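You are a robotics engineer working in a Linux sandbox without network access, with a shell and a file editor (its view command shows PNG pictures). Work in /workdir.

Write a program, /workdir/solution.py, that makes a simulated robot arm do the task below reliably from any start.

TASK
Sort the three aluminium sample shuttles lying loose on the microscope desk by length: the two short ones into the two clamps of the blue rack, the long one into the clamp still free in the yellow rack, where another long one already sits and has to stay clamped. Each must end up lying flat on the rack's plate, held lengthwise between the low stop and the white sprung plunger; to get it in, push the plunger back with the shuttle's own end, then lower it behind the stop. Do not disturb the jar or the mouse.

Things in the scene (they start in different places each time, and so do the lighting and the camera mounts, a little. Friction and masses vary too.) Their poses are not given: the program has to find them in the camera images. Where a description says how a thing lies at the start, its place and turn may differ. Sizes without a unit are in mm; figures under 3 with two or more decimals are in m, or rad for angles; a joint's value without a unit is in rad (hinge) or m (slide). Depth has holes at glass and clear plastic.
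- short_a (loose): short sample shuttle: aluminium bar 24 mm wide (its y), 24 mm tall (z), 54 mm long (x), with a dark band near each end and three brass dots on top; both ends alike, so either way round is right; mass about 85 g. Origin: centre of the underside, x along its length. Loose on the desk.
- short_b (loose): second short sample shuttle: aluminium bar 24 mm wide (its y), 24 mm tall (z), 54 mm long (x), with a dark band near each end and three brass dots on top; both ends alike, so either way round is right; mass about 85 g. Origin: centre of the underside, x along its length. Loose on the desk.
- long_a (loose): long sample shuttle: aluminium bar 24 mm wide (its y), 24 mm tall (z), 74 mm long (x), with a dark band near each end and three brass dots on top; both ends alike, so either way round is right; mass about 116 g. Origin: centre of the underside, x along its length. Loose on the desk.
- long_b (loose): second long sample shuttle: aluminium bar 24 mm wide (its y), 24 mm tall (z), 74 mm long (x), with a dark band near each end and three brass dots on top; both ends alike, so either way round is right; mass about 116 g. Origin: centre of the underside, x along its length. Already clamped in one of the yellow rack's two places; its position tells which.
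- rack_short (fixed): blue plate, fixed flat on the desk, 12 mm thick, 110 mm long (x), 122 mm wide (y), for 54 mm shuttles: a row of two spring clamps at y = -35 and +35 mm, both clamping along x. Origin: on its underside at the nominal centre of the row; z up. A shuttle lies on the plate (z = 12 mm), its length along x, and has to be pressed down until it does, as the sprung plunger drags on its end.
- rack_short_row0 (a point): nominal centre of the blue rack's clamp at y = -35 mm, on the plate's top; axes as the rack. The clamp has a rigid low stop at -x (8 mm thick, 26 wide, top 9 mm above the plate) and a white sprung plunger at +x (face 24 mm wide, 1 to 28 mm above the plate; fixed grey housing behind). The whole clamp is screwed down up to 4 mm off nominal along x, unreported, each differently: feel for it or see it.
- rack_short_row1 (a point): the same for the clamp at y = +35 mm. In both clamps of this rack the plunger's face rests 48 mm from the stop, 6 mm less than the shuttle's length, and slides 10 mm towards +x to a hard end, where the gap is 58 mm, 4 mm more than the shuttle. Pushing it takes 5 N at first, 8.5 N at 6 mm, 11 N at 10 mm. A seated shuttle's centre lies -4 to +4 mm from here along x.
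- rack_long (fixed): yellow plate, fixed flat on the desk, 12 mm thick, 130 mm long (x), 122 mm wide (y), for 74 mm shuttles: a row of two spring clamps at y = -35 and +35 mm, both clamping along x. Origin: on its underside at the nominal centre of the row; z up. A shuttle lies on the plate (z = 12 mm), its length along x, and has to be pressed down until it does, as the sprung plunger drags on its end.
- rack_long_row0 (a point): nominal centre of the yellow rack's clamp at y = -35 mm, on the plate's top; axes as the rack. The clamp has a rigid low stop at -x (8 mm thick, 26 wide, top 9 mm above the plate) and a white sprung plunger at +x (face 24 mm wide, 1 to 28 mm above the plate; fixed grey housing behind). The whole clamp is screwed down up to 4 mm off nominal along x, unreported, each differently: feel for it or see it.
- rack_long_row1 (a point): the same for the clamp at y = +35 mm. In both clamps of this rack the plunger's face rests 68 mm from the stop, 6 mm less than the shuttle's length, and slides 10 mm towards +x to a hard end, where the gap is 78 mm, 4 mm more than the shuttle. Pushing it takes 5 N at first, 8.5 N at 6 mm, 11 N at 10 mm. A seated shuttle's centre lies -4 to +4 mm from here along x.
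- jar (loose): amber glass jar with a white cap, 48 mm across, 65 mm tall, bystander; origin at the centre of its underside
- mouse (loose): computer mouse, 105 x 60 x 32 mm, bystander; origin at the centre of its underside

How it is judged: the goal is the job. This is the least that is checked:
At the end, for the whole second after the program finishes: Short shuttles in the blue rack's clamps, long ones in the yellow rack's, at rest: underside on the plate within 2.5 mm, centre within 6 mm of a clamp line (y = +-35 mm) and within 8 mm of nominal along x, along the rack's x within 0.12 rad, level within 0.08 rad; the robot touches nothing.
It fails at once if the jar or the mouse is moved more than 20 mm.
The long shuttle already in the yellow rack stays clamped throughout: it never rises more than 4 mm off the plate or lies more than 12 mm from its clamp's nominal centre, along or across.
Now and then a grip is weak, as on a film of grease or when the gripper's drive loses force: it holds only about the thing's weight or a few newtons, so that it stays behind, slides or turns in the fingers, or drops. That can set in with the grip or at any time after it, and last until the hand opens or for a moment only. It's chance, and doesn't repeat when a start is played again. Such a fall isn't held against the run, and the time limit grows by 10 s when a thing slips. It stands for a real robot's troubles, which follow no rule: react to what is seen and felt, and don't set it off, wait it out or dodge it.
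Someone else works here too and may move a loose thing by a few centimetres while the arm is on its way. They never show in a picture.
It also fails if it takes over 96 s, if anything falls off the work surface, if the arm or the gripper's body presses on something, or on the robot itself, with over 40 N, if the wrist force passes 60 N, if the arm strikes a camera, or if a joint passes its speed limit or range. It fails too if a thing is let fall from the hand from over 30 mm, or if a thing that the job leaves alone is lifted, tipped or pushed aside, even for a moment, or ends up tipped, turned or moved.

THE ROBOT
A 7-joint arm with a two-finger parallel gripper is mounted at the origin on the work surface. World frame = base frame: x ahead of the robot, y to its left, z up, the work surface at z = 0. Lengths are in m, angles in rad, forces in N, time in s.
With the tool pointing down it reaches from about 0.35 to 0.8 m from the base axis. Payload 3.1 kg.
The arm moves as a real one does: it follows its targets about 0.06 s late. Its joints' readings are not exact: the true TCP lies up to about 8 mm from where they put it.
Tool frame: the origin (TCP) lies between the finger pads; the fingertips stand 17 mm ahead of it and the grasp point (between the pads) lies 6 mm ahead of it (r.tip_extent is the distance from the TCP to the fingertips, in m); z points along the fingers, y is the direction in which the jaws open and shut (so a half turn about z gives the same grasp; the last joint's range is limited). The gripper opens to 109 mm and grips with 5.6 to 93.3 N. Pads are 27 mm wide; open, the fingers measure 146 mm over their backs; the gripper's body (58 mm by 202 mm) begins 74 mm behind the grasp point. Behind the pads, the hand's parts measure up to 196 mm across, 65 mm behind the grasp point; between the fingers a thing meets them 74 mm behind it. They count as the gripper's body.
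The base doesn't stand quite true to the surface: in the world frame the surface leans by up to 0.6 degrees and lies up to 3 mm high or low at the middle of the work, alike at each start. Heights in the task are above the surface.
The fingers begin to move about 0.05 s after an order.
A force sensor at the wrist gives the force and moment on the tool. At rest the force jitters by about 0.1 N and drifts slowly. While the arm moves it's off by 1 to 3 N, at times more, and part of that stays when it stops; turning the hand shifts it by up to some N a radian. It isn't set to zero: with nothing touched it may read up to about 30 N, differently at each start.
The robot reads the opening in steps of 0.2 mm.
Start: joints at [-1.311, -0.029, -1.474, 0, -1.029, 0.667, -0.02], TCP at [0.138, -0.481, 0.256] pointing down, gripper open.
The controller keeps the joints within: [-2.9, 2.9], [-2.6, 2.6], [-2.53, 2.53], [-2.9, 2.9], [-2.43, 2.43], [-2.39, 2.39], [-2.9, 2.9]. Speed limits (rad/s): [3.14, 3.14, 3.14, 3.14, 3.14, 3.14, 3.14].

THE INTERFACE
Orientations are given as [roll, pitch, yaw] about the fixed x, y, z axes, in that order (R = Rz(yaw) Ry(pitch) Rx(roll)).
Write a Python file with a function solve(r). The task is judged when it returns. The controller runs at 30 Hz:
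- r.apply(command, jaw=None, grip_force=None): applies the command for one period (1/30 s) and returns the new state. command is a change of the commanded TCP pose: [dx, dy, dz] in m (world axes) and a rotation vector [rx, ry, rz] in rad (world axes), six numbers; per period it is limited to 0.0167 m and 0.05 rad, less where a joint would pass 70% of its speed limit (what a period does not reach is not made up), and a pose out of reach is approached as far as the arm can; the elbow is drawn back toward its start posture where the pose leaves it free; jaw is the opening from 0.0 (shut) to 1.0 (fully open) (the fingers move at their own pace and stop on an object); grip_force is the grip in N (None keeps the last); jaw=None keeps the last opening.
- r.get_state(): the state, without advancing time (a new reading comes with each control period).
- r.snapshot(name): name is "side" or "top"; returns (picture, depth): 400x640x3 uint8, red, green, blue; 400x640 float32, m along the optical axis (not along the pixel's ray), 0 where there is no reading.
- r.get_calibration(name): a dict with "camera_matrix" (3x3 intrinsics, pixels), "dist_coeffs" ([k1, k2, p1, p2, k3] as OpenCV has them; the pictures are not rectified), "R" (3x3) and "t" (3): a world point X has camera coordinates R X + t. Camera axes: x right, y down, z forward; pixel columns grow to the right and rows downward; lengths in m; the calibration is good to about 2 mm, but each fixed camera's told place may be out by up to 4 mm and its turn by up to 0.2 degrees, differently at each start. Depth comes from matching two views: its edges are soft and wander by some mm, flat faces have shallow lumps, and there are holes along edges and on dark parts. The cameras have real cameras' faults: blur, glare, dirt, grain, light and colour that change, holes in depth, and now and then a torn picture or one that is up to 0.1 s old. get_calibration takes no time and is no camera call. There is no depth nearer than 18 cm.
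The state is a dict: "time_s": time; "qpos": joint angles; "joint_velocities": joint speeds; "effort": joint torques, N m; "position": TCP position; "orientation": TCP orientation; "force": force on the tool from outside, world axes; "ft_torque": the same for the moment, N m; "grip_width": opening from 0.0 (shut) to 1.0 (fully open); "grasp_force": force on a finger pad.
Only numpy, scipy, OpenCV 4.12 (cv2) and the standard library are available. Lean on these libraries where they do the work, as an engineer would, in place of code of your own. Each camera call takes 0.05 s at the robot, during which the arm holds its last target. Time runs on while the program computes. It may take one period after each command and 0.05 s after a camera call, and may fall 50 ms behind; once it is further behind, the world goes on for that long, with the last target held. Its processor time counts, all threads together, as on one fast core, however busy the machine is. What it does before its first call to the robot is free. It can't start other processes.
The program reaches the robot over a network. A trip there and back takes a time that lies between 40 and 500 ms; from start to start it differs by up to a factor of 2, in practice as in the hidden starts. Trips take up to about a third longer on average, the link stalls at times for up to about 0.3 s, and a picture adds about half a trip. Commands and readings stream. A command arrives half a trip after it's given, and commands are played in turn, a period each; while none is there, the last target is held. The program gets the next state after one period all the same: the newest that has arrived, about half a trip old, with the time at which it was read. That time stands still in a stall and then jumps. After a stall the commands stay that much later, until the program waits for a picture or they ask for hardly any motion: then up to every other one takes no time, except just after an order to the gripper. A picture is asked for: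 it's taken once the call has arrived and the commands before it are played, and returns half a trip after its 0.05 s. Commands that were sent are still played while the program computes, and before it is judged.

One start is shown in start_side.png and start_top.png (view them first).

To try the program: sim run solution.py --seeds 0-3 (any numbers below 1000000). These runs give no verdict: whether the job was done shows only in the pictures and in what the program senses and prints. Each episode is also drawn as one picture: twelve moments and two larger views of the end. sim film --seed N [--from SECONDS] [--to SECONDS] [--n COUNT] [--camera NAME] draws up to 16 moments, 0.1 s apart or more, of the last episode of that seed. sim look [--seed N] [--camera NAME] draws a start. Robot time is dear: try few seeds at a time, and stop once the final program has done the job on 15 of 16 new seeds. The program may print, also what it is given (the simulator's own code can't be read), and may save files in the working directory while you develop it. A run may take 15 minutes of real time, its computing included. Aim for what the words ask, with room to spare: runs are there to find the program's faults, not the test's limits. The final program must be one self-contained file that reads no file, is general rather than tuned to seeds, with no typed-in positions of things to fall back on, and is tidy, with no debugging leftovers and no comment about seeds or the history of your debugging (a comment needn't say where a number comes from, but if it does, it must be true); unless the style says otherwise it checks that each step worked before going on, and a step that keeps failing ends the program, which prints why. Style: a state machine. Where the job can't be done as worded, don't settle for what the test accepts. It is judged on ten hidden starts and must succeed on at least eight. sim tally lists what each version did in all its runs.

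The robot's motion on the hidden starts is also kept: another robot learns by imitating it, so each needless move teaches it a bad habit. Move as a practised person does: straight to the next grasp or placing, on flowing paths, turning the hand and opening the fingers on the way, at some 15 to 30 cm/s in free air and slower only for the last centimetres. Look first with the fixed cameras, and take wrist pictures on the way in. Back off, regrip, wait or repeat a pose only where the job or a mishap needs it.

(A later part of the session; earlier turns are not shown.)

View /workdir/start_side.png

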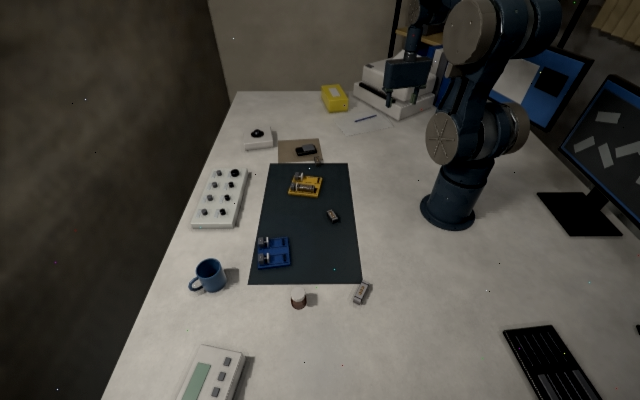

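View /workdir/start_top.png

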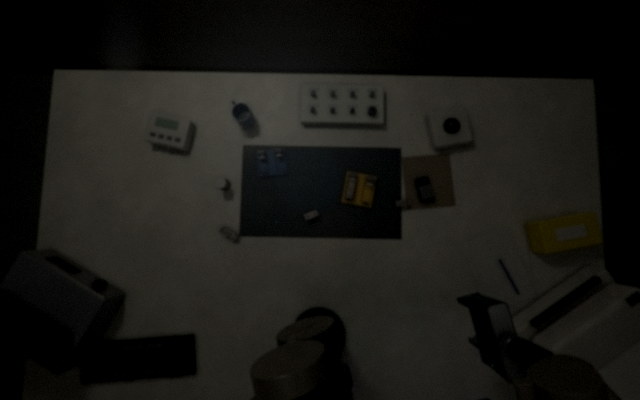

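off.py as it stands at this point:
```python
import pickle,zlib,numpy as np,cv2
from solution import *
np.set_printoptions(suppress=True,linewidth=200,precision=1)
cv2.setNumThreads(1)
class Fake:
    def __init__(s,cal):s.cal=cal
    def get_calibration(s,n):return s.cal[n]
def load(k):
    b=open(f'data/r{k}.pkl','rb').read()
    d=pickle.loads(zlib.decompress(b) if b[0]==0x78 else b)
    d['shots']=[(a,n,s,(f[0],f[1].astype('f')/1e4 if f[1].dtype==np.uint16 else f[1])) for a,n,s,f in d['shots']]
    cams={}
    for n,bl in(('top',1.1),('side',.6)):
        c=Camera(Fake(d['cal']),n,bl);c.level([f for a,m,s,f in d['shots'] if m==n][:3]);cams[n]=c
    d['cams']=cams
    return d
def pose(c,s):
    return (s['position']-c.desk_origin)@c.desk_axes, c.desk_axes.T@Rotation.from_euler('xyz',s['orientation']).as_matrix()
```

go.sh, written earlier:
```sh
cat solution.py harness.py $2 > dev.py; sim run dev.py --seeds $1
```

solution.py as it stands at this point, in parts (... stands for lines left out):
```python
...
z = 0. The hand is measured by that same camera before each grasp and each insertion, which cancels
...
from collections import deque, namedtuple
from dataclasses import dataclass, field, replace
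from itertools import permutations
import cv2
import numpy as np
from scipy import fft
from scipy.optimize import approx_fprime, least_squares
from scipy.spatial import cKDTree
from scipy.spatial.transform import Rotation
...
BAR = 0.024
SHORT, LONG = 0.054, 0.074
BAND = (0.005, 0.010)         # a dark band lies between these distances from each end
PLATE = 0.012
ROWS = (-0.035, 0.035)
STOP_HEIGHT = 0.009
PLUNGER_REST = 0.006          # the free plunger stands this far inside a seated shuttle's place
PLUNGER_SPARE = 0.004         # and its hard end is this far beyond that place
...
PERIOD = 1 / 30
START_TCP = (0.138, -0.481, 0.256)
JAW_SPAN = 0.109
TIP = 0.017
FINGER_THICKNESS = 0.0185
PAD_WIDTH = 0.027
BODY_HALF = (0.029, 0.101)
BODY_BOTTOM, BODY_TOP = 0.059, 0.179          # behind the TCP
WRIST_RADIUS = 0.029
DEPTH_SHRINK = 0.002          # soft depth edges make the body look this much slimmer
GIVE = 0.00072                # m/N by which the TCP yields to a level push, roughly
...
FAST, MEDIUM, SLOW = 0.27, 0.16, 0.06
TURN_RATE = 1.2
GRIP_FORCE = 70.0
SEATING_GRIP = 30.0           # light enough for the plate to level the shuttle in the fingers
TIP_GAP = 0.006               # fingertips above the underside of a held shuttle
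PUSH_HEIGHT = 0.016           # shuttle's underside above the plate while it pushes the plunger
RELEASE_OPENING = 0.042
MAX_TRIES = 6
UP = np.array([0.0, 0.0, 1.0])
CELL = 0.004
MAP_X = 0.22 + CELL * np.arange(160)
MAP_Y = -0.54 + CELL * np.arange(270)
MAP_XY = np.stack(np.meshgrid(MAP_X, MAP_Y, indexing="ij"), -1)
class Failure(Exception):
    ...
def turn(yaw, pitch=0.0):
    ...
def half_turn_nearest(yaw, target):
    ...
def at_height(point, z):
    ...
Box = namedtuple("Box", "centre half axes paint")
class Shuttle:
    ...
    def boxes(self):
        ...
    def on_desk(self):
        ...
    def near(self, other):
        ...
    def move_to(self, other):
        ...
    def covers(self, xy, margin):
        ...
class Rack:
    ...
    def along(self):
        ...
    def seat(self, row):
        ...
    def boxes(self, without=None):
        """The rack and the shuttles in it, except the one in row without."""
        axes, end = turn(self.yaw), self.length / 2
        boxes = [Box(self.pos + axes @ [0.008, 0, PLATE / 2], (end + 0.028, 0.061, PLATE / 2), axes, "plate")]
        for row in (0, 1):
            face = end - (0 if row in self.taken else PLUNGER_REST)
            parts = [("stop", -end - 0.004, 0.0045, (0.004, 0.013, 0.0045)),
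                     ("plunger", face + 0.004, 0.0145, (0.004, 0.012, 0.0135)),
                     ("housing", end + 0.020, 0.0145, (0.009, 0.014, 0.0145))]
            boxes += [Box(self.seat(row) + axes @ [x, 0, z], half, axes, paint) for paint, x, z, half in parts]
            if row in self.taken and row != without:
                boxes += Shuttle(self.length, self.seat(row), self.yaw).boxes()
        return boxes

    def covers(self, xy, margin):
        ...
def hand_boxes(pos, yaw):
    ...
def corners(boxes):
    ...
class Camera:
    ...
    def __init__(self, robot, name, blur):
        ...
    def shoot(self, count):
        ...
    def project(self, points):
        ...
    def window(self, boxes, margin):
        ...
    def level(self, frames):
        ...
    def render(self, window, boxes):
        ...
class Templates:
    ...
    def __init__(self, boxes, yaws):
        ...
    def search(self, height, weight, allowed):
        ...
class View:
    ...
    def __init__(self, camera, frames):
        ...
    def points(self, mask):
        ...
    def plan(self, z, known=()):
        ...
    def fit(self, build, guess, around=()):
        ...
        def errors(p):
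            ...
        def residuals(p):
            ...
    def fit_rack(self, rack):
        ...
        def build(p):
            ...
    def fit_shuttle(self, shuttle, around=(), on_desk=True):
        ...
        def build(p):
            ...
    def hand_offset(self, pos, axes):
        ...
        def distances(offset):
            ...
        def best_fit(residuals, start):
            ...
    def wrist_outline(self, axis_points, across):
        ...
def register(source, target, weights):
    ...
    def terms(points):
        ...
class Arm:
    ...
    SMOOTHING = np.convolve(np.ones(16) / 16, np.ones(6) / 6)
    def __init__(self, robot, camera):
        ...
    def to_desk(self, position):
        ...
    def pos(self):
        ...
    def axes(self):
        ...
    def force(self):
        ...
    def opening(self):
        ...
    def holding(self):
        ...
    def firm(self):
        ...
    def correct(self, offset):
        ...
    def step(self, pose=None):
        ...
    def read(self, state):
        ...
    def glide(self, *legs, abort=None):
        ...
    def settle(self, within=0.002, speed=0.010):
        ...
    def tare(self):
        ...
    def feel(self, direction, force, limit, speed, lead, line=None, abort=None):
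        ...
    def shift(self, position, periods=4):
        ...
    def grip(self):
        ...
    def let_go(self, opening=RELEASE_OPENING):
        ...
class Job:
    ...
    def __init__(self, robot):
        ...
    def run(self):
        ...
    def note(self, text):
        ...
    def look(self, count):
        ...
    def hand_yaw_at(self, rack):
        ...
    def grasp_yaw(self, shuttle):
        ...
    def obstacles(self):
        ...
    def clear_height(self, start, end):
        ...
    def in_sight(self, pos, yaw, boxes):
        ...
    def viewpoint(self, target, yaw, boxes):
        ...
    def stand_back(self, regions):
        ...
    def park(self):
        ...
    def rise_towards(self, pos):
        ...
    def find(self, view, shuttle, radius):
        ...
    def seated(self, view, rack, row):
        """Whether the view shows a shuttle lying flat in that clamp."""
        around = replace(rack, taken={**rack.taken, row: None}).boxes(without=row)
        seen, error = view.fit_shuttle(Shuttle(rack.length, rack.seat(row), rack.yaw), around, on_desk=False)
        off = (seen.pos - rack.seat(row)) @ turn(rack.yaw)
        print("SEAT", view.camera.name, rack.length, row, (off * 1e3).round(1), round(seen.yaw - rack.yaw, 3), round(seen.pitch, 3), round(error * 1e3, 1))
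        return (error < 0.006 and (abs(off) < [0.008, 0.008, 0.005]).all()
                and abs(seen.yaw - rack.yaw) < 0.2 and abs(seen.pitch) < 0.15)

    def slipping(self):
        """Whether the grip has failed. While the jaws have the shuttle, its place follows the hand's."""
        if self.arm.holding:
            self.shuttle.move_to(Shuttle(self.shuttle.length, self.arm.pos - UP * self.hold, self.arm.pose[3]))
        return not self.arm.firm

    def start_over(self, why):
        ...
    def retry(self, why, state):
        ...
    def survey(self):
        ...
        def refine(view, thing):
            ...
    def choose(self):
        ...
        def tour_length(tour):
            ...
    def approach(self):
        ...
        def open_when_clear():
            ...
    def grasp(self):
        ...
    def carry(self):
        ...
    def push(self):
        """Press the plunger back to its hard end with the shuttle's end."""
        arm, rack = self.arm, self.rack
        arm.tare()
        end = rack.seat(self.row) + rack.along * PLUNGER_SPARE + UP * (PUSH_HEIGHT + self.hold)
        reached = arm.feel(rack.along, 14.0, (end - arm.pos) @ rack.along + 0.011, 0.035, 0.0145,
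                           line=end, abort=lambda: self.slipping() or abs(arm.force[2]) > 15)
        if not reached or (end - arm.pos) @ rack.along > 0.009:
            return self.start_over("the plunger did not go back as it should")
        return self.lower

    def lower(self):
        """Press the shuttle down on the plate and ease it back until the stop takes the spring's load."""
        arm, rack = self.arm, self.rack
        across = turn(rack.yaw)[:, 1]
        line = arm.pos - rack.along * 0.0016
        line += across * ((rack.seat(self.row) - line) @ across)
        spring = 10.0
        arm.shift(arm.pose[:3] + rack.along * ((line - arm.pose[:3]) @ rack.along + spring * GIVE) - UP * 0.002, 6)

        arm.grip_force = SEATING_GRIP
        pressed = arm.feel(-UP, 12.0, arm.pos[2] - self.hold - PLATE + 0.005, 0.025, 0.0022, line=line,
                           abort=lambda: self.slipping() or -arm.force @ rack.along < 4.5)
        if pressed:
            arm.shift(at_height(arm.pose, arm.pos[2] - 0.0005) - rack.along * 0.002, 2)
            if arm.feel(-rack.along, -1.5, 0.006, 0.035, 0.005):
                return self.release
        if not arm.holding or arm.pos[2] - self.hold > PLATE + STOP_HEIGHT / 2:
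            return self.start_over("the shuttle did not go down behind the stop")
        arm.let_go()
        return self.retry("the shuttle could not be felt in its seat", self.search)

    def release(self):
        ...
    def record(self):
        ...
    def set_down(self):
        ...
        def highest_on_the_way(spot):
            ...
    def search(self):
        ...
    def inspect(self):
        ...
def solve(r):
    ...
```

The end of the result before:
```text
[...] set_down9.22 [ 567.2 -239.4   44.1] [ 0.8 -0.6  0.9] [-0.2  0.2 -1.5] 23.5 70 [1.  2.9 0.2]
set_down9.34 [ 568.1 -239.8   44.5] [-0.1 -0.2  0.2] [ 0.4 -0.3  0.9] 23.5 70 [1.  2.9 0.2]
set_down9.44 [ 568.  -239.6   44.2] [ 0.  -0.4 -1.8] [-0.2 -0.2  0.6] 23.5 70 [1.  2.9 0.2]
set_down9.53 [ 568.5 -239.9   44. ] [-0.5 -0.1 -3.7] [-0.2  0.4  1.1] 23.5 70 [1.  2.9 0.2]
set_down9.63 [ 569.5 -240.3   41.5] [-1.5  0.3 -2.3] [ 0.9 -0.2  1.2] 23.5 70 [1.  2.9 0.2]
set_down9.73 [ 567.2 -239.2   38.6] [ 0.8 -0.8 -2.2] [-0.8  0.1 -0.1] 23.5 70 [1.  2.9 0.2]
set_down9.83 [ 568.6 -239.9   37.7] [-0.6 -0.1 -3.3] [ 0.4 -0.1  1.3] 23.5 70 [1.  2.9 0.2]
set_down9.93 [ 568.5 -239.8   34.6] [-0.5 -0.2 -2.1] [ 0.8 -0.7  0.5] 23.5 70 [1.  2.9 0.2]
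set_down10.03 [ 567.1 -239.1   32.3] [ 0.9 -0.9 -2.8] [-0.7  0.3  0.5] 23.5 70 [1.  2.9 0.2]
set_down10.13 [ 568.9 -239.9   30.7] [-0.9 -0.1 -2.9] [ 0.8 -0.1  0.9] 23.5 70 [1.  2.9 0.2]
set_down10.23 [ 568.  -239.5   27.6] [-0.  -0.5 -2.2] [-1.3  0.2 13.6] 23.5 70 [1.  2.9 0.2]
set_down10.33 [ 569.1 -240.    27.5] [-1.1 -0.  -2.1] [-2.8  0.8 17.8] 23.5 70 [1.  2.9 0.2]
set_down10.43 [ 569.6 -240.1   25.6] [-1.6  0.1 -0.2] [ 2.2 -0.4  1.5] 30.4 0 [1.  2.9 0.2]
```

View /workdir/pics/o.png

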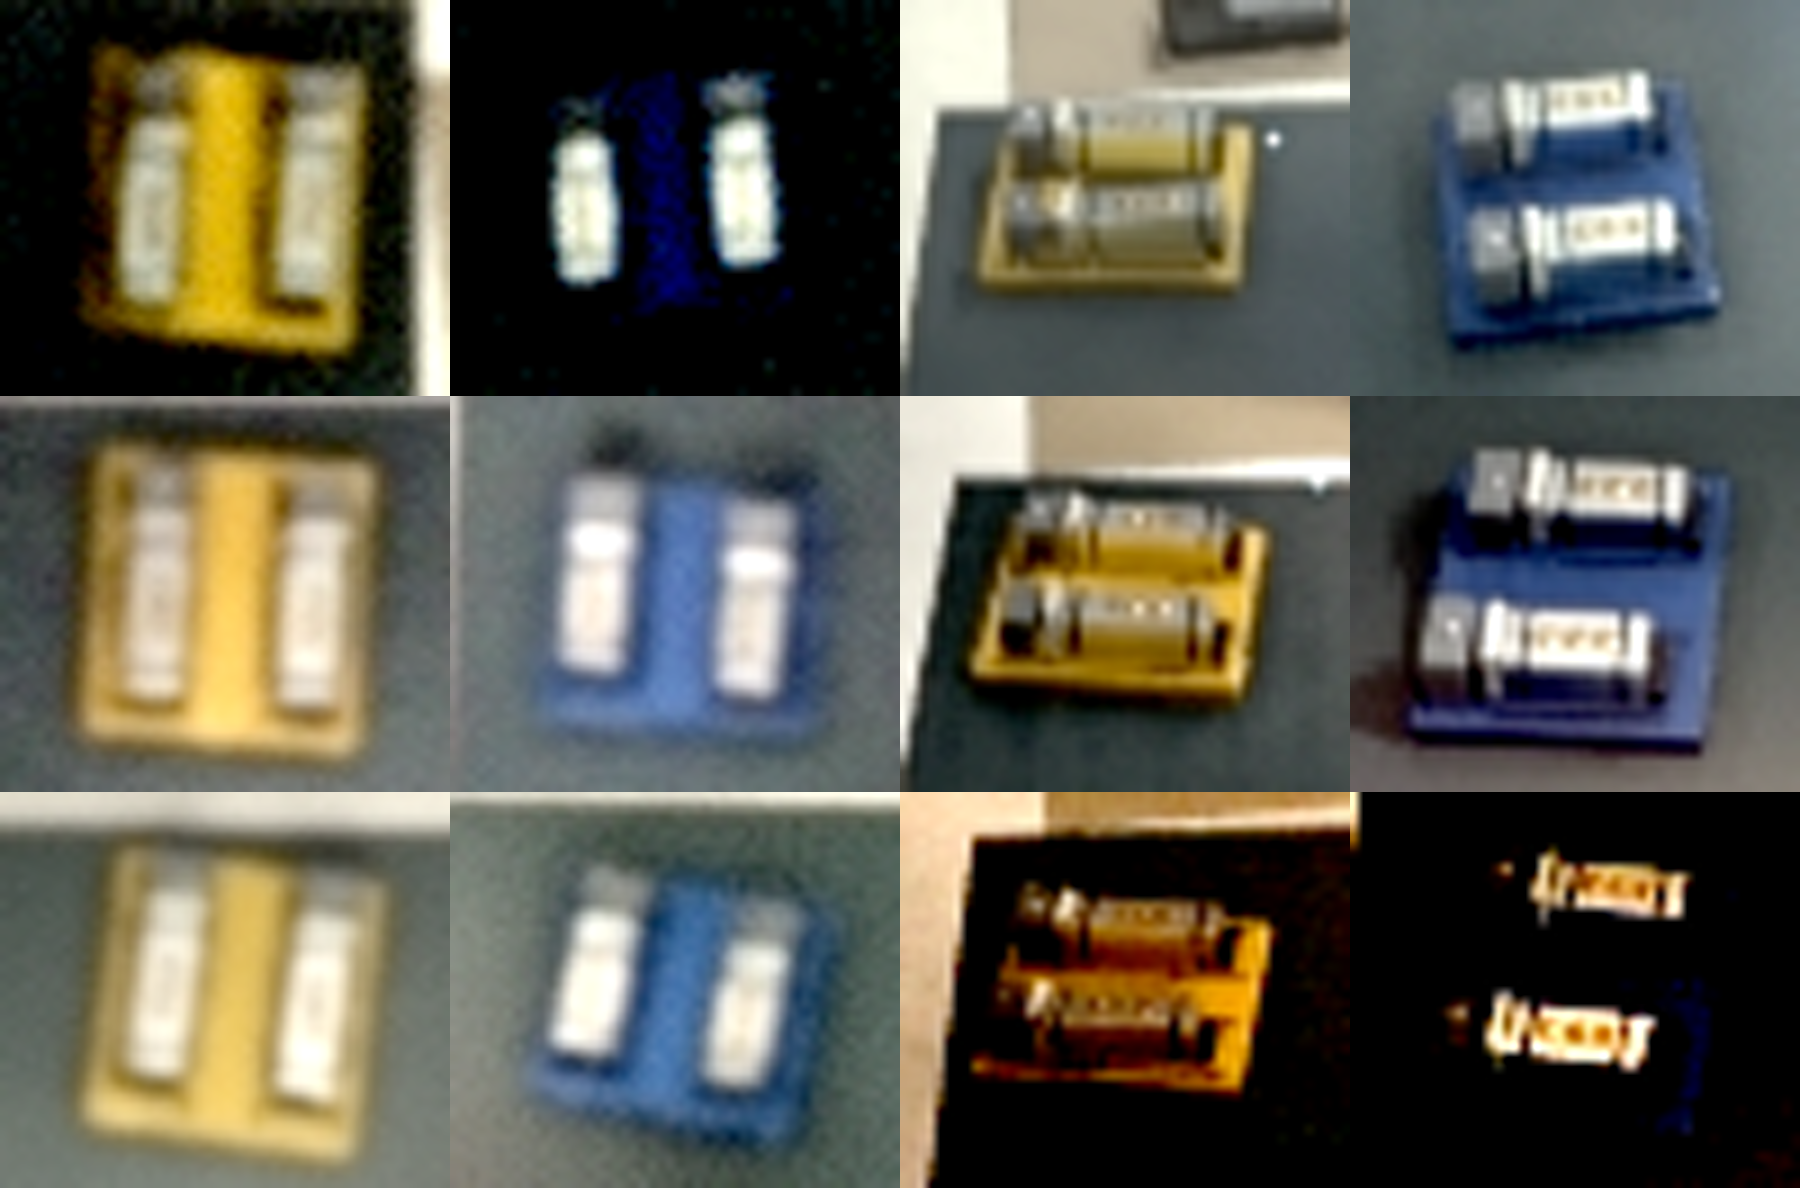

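```bash
cd /workdir; cat > t9.py <<'E'
from off import *
import sys,itertools
for k in sys.argv[1:]:
    d=load(k)
    for name,g in itertools.groupby(d['log'],key=lambda l:l[0]):
        g=list(g)
        if name not in('push','lower'):continue
        al=-turn(g[0][2][3])[:,0];F=np.array([l[1]['force']-l[4] for l in g]);P=np.array([l[5] for l in g]);f=-F@al;f2=np.r_[f[0],(f[1:]+f[:-1])/2]
        if name=='push':
            i=np.argmax(f2>2.5);print(k,'travel',round((P[-1]-P[i])@al*1e3,1),'free max',f2[:max(i-2,1)].max().round(1),'Fz',abs(F[:,2]).max().round(1),end=' | ');xe=P[-1]@al
        else:
            j=np.argmax(F[:,2]>10);x=(P@al-xe)*1e3;z=(P[:,2]-P[-1,2])*1e3;m=(z<11)&(z>7)
            print('min spring',f2[:j].min().round(1),'at seat',f2[j-3:j].mean().round(1),'drag',F[:j-4,2].max().round(1),'x passing stop',x[m].min().round(1),x[m].max().round(1),'end',x[-1].round(1),'Fzmax',F[:,2].max().round(),'n',j,len(g)-j)
E
python3 t9.py 10 11 12 13 14 15
```

```text
10 travel 10.4 free max 0.9 Fz 3.5 | min spring 10.0 at seat 10.4 drag 7.1 x passing stop -1.2 -0.8 end -4.4 Fzmax 21.0 n 34 20
10 travel 10.5 free max 0.5 Fz 4.4 | min spring 9.4 at seat 10.2 drag 5.2 x passing stop -2.3 -1.3 end -4.6 Fzmax 25.0 n 42 20
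10 travel 10.5 free max 0.6 Fz 3.7 | min spring 9.5 at seat 10.1 drag 5.2 x passing stop -2.4 -1.4 end -4.3 Fzmax 24.0 n 47 19
11 travel 10.5 free max 0.7 Fz 2.6 | min spring 9.8 at seat 10.4 drag 4.6 x passing stop -1.5 -0.8 end -4.4 Fzmax 23.0 n 32 19
11 travel 10.6 free max 0.6 Fz 3.1 | min spring 9.8 at seat 10.3 drag 4.6 x passing stop -1.9 -1.1 end -4.6 Fzmax 23.0 n 38 22
11 travel 10.5 free max 0.7 Fz 3.1 | min spring 9.5 at seat 10.7 drag 4.5 x passing stop -1.6 -0.9 end -3.8 Fzmax 22.0 n 35 17
12 travel 10.5 free max 1.3 Fz 3.1 | min spring 9.7 at seat 10.1 drag 4.8 x passing stop -1.6 -1.3 end -4.2 Fzmax 21.0 n 39 18
12 travel 11.3 free max 0.7 Fz 3.7 | min spring 10.1 at seat 10.2 drag 6.0 x passing stop -1.3 -0.8 end -4.6 Fzmax 20.0 n 32 20
12 travel 10.5 free max 0.7 Fz 3.1 | min spring 9.8 at seat 10.2 drag 4.7 x passing stop -1.3 -0.8 end -4.1 Fzmax 22.0 n 30 18
13 travel 10.5 free max 0.9 Fz 3.2 | min spring 9.9 at seat 11.1 drag 4.9 x passing stop -2.2 0.1 end -4.5 Fzmax 21.0 n 31 21
13 travel 10.7 free max 0.8 Fz 3.6 | min spring 9.9 at seat 10.0 drag 4.6 x passing stop -1.7 -1.0 end -4.6 Fzmax 22.0 n 39 23
13 travel 10.4 free max 0.7 Fz 3.0 | min spring 9.8 at seat 10.2 drag 9.9 x passing stop -1.7 -1.0 end -4.4 Fzmax 20.0 n 49 18
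14 travel 10.5 free max 0.9 Fz 2.6 | min spring 9.7 at seat 11.4 drag 3.9 x passing stop -1.6 -1.1 end -4.4 Fzmax 21.0 n 31 21
14 travel 10.5 free max 0.9 Fz 2.5 | min spring 9.6 at seat 10.7 drag 3.9 x passing stop -1.9 -1.1 end -4.2 Fzmax 20.0 n 41 19
14 travel 10.4 free max 0.8 Fz 2.6 | min spring 9.5 at seat 10.1 drag 4.4 x passing stop -2.1 -0.1 end -4.5 Fzmax 20.0 n 33 19
15 travel 15.1 free max 0.5 Fz 3.2 | 
Traceback (most recent call last):
  File "/workdir/t9.py", line 13, in <module>
    print('min spring',f2[:j].min().round(1),'at seat',f2[j-3:j].mean().round(1),'drag',F[:j-4,2].max().round(1),'x passing stop',x[m].min().round(1),x[m].max().round(1),'end',x[-1].round(1),'Fzmax',F[:,2].max().round(),'n',j,len(g)-j)
                                                                                                                                  ~~~~~~~~^^
ValueError: zero-size array to reduction operation minimum which has no identity
```

```bash
cd /workdir; python3 - <<'E'
s=open('solution.py').read()
def rep(a,b):
    global s
    assert a in s,a
    s=s.replace(a,b)
def between(a,b,new):
    global s
    i=s.index(a);j=s.index(b,i);s=s[:i]+new+s[j:]
rep('"housing", end + 0.020','"housing", end + 0.0185')
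between("        reached = arm.feel(rack.along","        return self.lower",'''        free_until = arm.pos

        def trouble():
            nonlocal free_until
            if -arm.force @ rack.along < 2.5:
                free_until = arm.pos
            return self.slipping() or abs(arm.force[2]) > 15

        reached = arm.feel(rack.along, 14.0, (end - arm.pos) @ rack.along + 0.013, 0.035, 0.0145,
                           line=end, abort=trouble)
        stroke = (arm.pos - free_until) @ rack.along
        if not reached or abs(stroke - PLUNGER_REST - PLUNGER_SPARE - 0.0005) > 0.002:
            return self.start_over("the plunger did not go back as it should")
''')
between("        arm.grip_force = SEATING_GRIP\n","            arm.shift(at_height(arm.pose, arm.pos[2] - 0.0005)",'''
        def above_plate():
            return arm.pos[2] - self.hold - PLATE

        def trouble():
            if above_plate() < STOP_HEIGHT / 2:
                arm.grip_force = SEATING_GRIP
            return self.slipping() or -arm.force @ rack.along < 0.7 * spring

        pressed = arm.feel(-UP, 12.0, above_plate() + 0.005, 0.025, 0.0022, line=line, abort=trouble)
        if pressed and above_plate() < STOP_HEIGHT / 2:
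''')
rep("arm.pos[2] - self.hold > PLATE + STOP_HEIGHT / 2","above_plate() >= STOP_HEIGHT / 2")
between("        return (error < 0.006 and","    def slipping",'''        return (error < 0.007 and -0.0045 < off[0] < 0.008 and abs(off[1]) < 0.0085 and off[2] < 0.004
                and abs(seen.yaw - rack.yaw) < 0.2 and abs(seen.pitch) < 0.25)

''')
open('solution.py','w').write(s)
E
cat > inj1.py <<'E'

def HOOK(s,jaw,gf):
    J=s.job;a=J.arm;st=s.__dict__.setdefault('inj',dict(n=0,left=0,done=set()))
    if st['left']>0:
        st['left']-=1;return .3,gf
    if s.name=='carry' and id(J.shuttle) not in st['done']:
        dist=np.linalg.norm((a.pose[:3]-J.rack.seat(J.row))[:2]);gone=np.linalg.norm((a.pose[:3]-J.source)[:2])
        if (gone>.07 if st['n']!=1 else dist<.07):
            st['done'].add(id(J.shuttle));st['n']+=1;st['left']=4;print('INJECT drop',round(a.state['time_s'],1),round(dist,3))
    return jaw,gf
E
bash go.sh 10-13 inj1.py
```

```text
seed 10: stopped at 6.07 s: the force at the wrist passed 60 N (6.07 s, 0.72 s of it while the program computed)
  peaks (forces smoothed over 0.04 s; joint_speed as a share of its limit): {'wrist_N': 60.34, 'joint_speed': 0.39}
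  printed:
      4.2 s  the shuttle has moved
    Shuttle(length=0.054, pos=array([ 0.38646329, -0.23496482,  0.        ]), yaw=np.float64(1.3946410034027892), pitch=0, tries=0) Shuttle(length=0.054, pos=array([ 0.39928629, -0.23047695,  0.        ]), yaw=np.float64(0.39865772497180824), pitch=0.0, tries=0)
seed 11: ran (84.68 s, 2.28 s of it while the program computed)
  peaks (forces smoothed over 0.04 s; joint_speed as a share of its limit): {'wrist_N': 25.57, 'joint_speed': 0.48}
  printed:
    INJECT drop 7.2 0.381
      8.1 s  the shuttle slipped out
    FOUND Shuttle(length=0.054, pos=array([ 0.45117111, -0.27148705,  0.        ]), yaw=np.float64(1.8345525400295828), pitch=0, tries=0)
     20.2 s  a 54 mm shuttle is clamped
    INJECT drop 26.0 0.069
     26.9 s  the shuttle slipped out
    FOUND Shuttle(length=0.054, pos=array([0.59701032, 0.09040848, 0.        ]), yaw=np.float64(0.9086787035446), pitch=0, tries=0)
    FOUND Shuttle(length=0.054, pos=array([0.59535125, 0.09361326, 0.        ]), yaw=np.float64(0.8673038758805177), pitch=0, tries=0)
     48.9 s  a 54 mm shuttle is clamped
    INJECT drop 55.0 0.123
     56.0 s  the shuttle slipped out
    FOUND Shuttle(length=0.074, pos=array([ 0.58880869, -0.1829137 ,  0.00386113]), yaw=np.float64(0.3157031695832184), pitch=np.float64(-0.015251872031730456), tries=0)
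    FOUND Shuttle(length=0.074, pos=array([ 0.55566591, -0.17635563,  0.        ]), yaw=np.float64(0.3000668408614472), pitch=0, tries=0)
     76.0 s  a 74 mm shuttle is clamped
    SEAT side 0.074 0 [-2.3  4.9  3.1] 0.082 -0.036 4.5
    SEAT side 0.054 0 [-1.   3.5  3.8] 0.029 -0.021 3.6
    SEAT side 0.054 1 [0.1 2.8 1.5] 0.01 -0.012 3.7
     78.0 s  all shuttles are clamped
     survey@0.0 choose@1.7 approach@1.7 grasp@4.3(yaw -1.60) carry@6.2 search@8.1 grasp@10.2(yaw -1.31) carry@13.2 push@16.5[10.2 -0.5 14. ] lower@17.9[5.4 0.4 2.3] release@19.9 record@20.2
     choose@20.2 approach@20.2 grasp@22.6(yaw 0.79) carry@24.9 search@26.9 grasp@29.2(yaw 0.91) set_down@31.7 search@34.7 grasp@37.3(yaw 0.87) carry@41.7 push@44.5[ 7.9 -0.7 13.8] lower@46.0[ 3.3  0.6 -0.3] release@48.6 record@48.9
     choose@48.9 approach@48.9 grasp@51.7(yaw 1.02) carry@53.9 search@56.0 grasp@58.1(yaw 0.32) set_down@62.6 search@65.7 grasp@68.1(yaw 0.30) carry@70.5 push@72.9[ 2.8  0.9 14.3] lower@74.0[-1.3 -0.7  2.9] release@75.8 record@76.0
     choose@76.0 inspect@76.0
    END 77.9833
    TOP 0.074 1 pre [0.1 0.6] 0.002
    TOP 0.074 0 put [0.4 0.2] -0.004
    TOP 0.054 0 put [2.9 0.6] -0.009
    TOP 0.054 1 put [2.8 1.2] 0.021
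    saved 17
seed 12: ran (99.21 s, 2.83 s of it while the program computed)
  peaks (forces smoothed over 0.04 s; joint_speed as a share of its limit): {'wrist_N': 24.34, 'joint_speed': 0.51}
  printed:
    INJECT drop 8.0 0.174
      9.0 s  the shuttle slipped out
    FOUND Shuttle(length=0.054, pos=array([ 0.52939247, -0.18927618,  0.        ]), yaw=np.float64(2.042419315280891), pitch=0, tries=0)
     17.8 s  the plunger did not go back as it should
    FOUND Shuttle(length=0.054, pos=array([ 0.6345878 , -0.21062745,  0.        ]), yaw=np.float64(3.063964234136935), pitch=0, tries=0)
     33.9 s  a 54 mm shuttle is clamped
    INJECT drop 40.2 0.068
     41.2 s  the shuttle slipped out
    SEAT side 0.074 1 [  9.8 -14.  -17.3] 0.23 -0.311 5.5
    FOUND Shuttle(length=0.074, pos=array([0.61099867, 0.07642481, 0.01413103]), yaw=np.float64(0.15923728518785651), pitch=np.float64(-0.0026848397437131267), tries=0)
     46.4 s  the grasp missed
    SEAT side 0.074 1 [  8.  -14.5 -18. ] 0.11 -0.233 5.4
    FOUND Shuttle(length=0.074, pos=array([0.61126875, 0.07423337, 0.01215519]), yaw=np.float64(0.15714711646687513), pitch=np.float64(-0.0027328864249700374), tries=0)
     51.9 s  the grasp missed
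    SEAT side 0.074 1 [  9.4 -14.1 -17.1] 0.186 -0.312 5.3
    FOUND Shuttle(length=0.074, pos=array([0.61032301, 0.07461601, 0.01297954]), yaw=np.float64(0.12582199312879466), pitch=np.float64(0.0355397504741695), tries=0)
    FOUND Shuttle(length=0.074, pos=array([0.56565162, 0.076205  , 0.        ]), yaw=np.float64(0.1646195884433277), pitch=0, tries=0)
     72.5 s  a 74 mm shuttle is clamped
    INJECT drop 78.1 0.361
     79.2 s  the shuttle slipped out
    FOUND Shuttle(length=0.054, pos=array([0.56126984, 0.20590336, 0.        ]), yaw=np.float64(2.3213416221875196), pitch=0, tries=0)
     90.0 s  a 54 mm shuttle is clamped
    SEAT side 0.074 1 [-2.2  0.4 -0.2] -0.016 -0.008 3.4
    SEAT side 0.054 0 [ 2.4  1.6 -1. ] 0.027 -0.08 4.6
    SEAT side 0.054 1 [-1.   2.2  1.9] 0.014 -0.026 3.5
     92.2 s  all shuttles are clamped
     survey@0.0 choose@1.7 approach@1.7 grasp@4.7(yaw -2.17) carry@6.7 search@9.0 grasp@11.0(yaw -1.10) carry@13.5 push@16.3[15.3  0.3 14.5] set_down@17.8 search@21.8 grasp@24.2(yaw -0.08) carry@26.6 push@28.9[ 6.6  0.8 13.3] lower@30.7[ 2.  -0.4  0.3] release@33.5 record@33.9
     choose@33.9 approach@33.9 grasp@36.7(yaw 0.69) carry@39.0 search@41.2 grasp@43.5(yaw 0.16) search@46.4 grasp@49.0(yaw 0.16) search@51.9 grasp@54.3(yaw 0.13) set_down@58.2 search@61.3 grasp@63.7(yaw 0.16) carry@66.1 push@68.4[ 3.7 -1.  14.1] lower@69.8[-0.7  0.7 -0.1] release@72.2 record@72.5
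     choose@72.5 approach@72.5 grasp@74.9(yaw -1.21) carry@77.2 search@79.2 grasp@81.1(yaw -0.82) carry@83.7 push@86.7[ 8.4 -0.5 14.1] lower@88.0[ 4.  -0.3  0.8] release@89.8 record@90.0
     choose@90.0 inspect@90.0
    END 92.2
    TOP 0.074 0 pre [-1.5 -0.3] -0.012
    TOP 0.074 1 put [1.9 4.5] 0.009
    TOP 0.054 0 put [ 0.1 -0.1] 0.042
    TOP 0.054 1 put [-1.7  0.8] -0.002
    saved 18
seed 13: ran (64.28 s, 2.19 s of it while the program computed)
  peaks (forces smoothed over 0.04 s; joint_speed as a share of its limit): {'wrist_N': 23.79, 'joint_speed': 0.42}; upsets: ['short_a was moved 32 mm at 3.7 s']
  printed:
    INJECT drop 8.0 0.146
      9.0 s  the shuttle slipped out
    FOUND Shuttle(length=0.054, pos=array([ 0.58250765, -0.12782216,  0.        ]), yaw=np.float64(2.9677441993026488), pitch=0, tries=0)
     19.2 s  a 54 mm shuttle is clamped
     22.3 s  the shuttle has moved
    Shuttle(length=0.054, pos=array([ 0.52757489, -0.12059824,  0.        ]), yaw=np.float64(1.0046264608977244), pitch=0, tries=0) Shuttle(length=0.054, pos=array([ 0.544039  , -0.09468935,  0.        ]), yaw=np.float64(0.9923121077164578), pitch=0.0, tries=0)
    INJECT drop 25.9 0.066
     26.9 s  the shuttle slipped out
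    FOUND Shuttle(length=0.054, pos=array([ 0.58062441, -0.09546064,  0.        ]), yaw=np.float64(3.015632366664521), pitch=0, tries=0)
     36.8 s  a 54 mm shuttle is clamped
    INJECT drop 43.1 0.197
     44.0 s  the shuttle slipped out
    FOUND Shuttle(length=0.074, pos=array([0.44422578, 0.26437524, 0.        ]), yaw=np.float64(2.5570818898401138), pitch=0, tries=0)
     54.5 s  a 74 mm shuttle is clamped
    SEAT side 0.074 1 [-1.8  4.3  1.3] -0.014 0.038 3.5
    SEAT side 0.054 0 [-0.   3.2  1.3] -0.034 -0.03 4.7
    SEAT side 0.054 1 [3.2 3.2 1.3] 0.067 -0.117 4.7
     56.8 s  all shuttles are clamped
     survey@0.1 choose@1.8 approach@1.8 grasp@4.8(yaw -0.38) carry@7.0 search@9.0 grasp@11.1(yaw -0.17) carry@13.4 push@15.7[ 2.9  0.5 14.4] lower@16.9[-1.6 -0.4  1.1] release@19.0 record@19.2
     choose@19.2 approach@19.2 grasp@22.3(yaw 1.00) carry@24.6 search@26.9 grasp@29.2(yaw -0.13) carry@31.6 push@33.7[ 3.   0.2 14.3] lower@34.8[-1.4  0.5  2.8] release@36.6 record@36.8
     choose@36.8 approach@36.8 grasp@39.9(yaw -0.88) carry@42.1 search@44.0 grasp@46.0(yaw -0.58) carry@48.5 push@51.4[-5.3 -1.6 14.7] lower@52.5[-9.4  1.4  1.5] release@54.3 record@54.5
     choose@54.5 inspect@54.5
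    END 56.825
    TOP 0.074 0 pre [-1.7 -2.3] -0.01
    TOP 0.074 1 put [-2.6  4.1] 0.018
    TOP 0.054 0 put [-1.   0.5] 0.03
    TOP 0.054 1 put [0.7 0.9] -0.019
    saved 16
seed 10 drawn, picture: /workdir/pics/film_30_10.png
seed 11 drawn, picture: /workdir/pics/film_30_11.png
seed 12 drawn, picture: /workdir/pics/film_30_12.png
seed 13 drawn, picture: /workdir/pics/film_30_13.png
4 run
```

```bash
cd /workdir; cat > inj0.py <<'E'

def _stop(self): raise Failure('look only')
Job.grasp=_stop
E
bash go.sh 10-10 inj0.py; cat > v6.py <<'E'
from off import *
import sys
rows=[]
for spec in sys.argv[1:]:
    k,name,t,x,y=spec.split(',');d=load(k);c=d['cams']['side'];row=[]
    for fr in([f for a,n,s,f in d['shots'] if n=='side'][:3],[f for a,n,s,f in d['shots'] if n=='side' and a==name and abs(s['time_s']-float(t))<1]):
        v=View(c,fr);cen=tuple(c.project(np.array([float(x),float(y),.03])).round()+.5)
        a=cv2.getRectSubPix(np.mean(v.pictures,0).astype('f'),(56,44),cen)[...,::-1];a=((a/np.percentile(a,99)).clip(0,1)**.7*255).astype('u1')
        h=cv2.applyColorMap(np.clip((v.height+.008)/.05*255,0,255).astype('u1'),cv2.COLORMAP_JET);h[v.depth==0]=0
        row+=[cv2.resize(b,None,fx=8,fy=8,interpolation=cv2.INTER_NEAREST) for b in(a,cv2.getRectSubPix(h,(56,44),cen))]
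    rows.append(np.hstack(row))
cv2.imwrite('pics/o.png',np.vstack(rows))
E
python3 v6.py 19,approach,4,.39,-.23 18,search,10.7,.53,-.19 18,search,43,.61,.075 16,search,45.6,.444,.264
```

View /workdir/pics/o.png

```text
seed 10: ran (5.49 s, 0.73 s of it while the program computed)
  peaks (forces smoothed over 0.04 s; joint_speed as a share of its limit): {'wrist_N': 2.48, 'joint_speed': 0.21}
  printed:
    STOPPED look only
     survey@0.0 choose@1.3 approach@1.3 _stop@4.1
    END 4.0667
    saved 19
seed 10 drawn, picture: /workdir/pics/film_31_10.png
1 run
```

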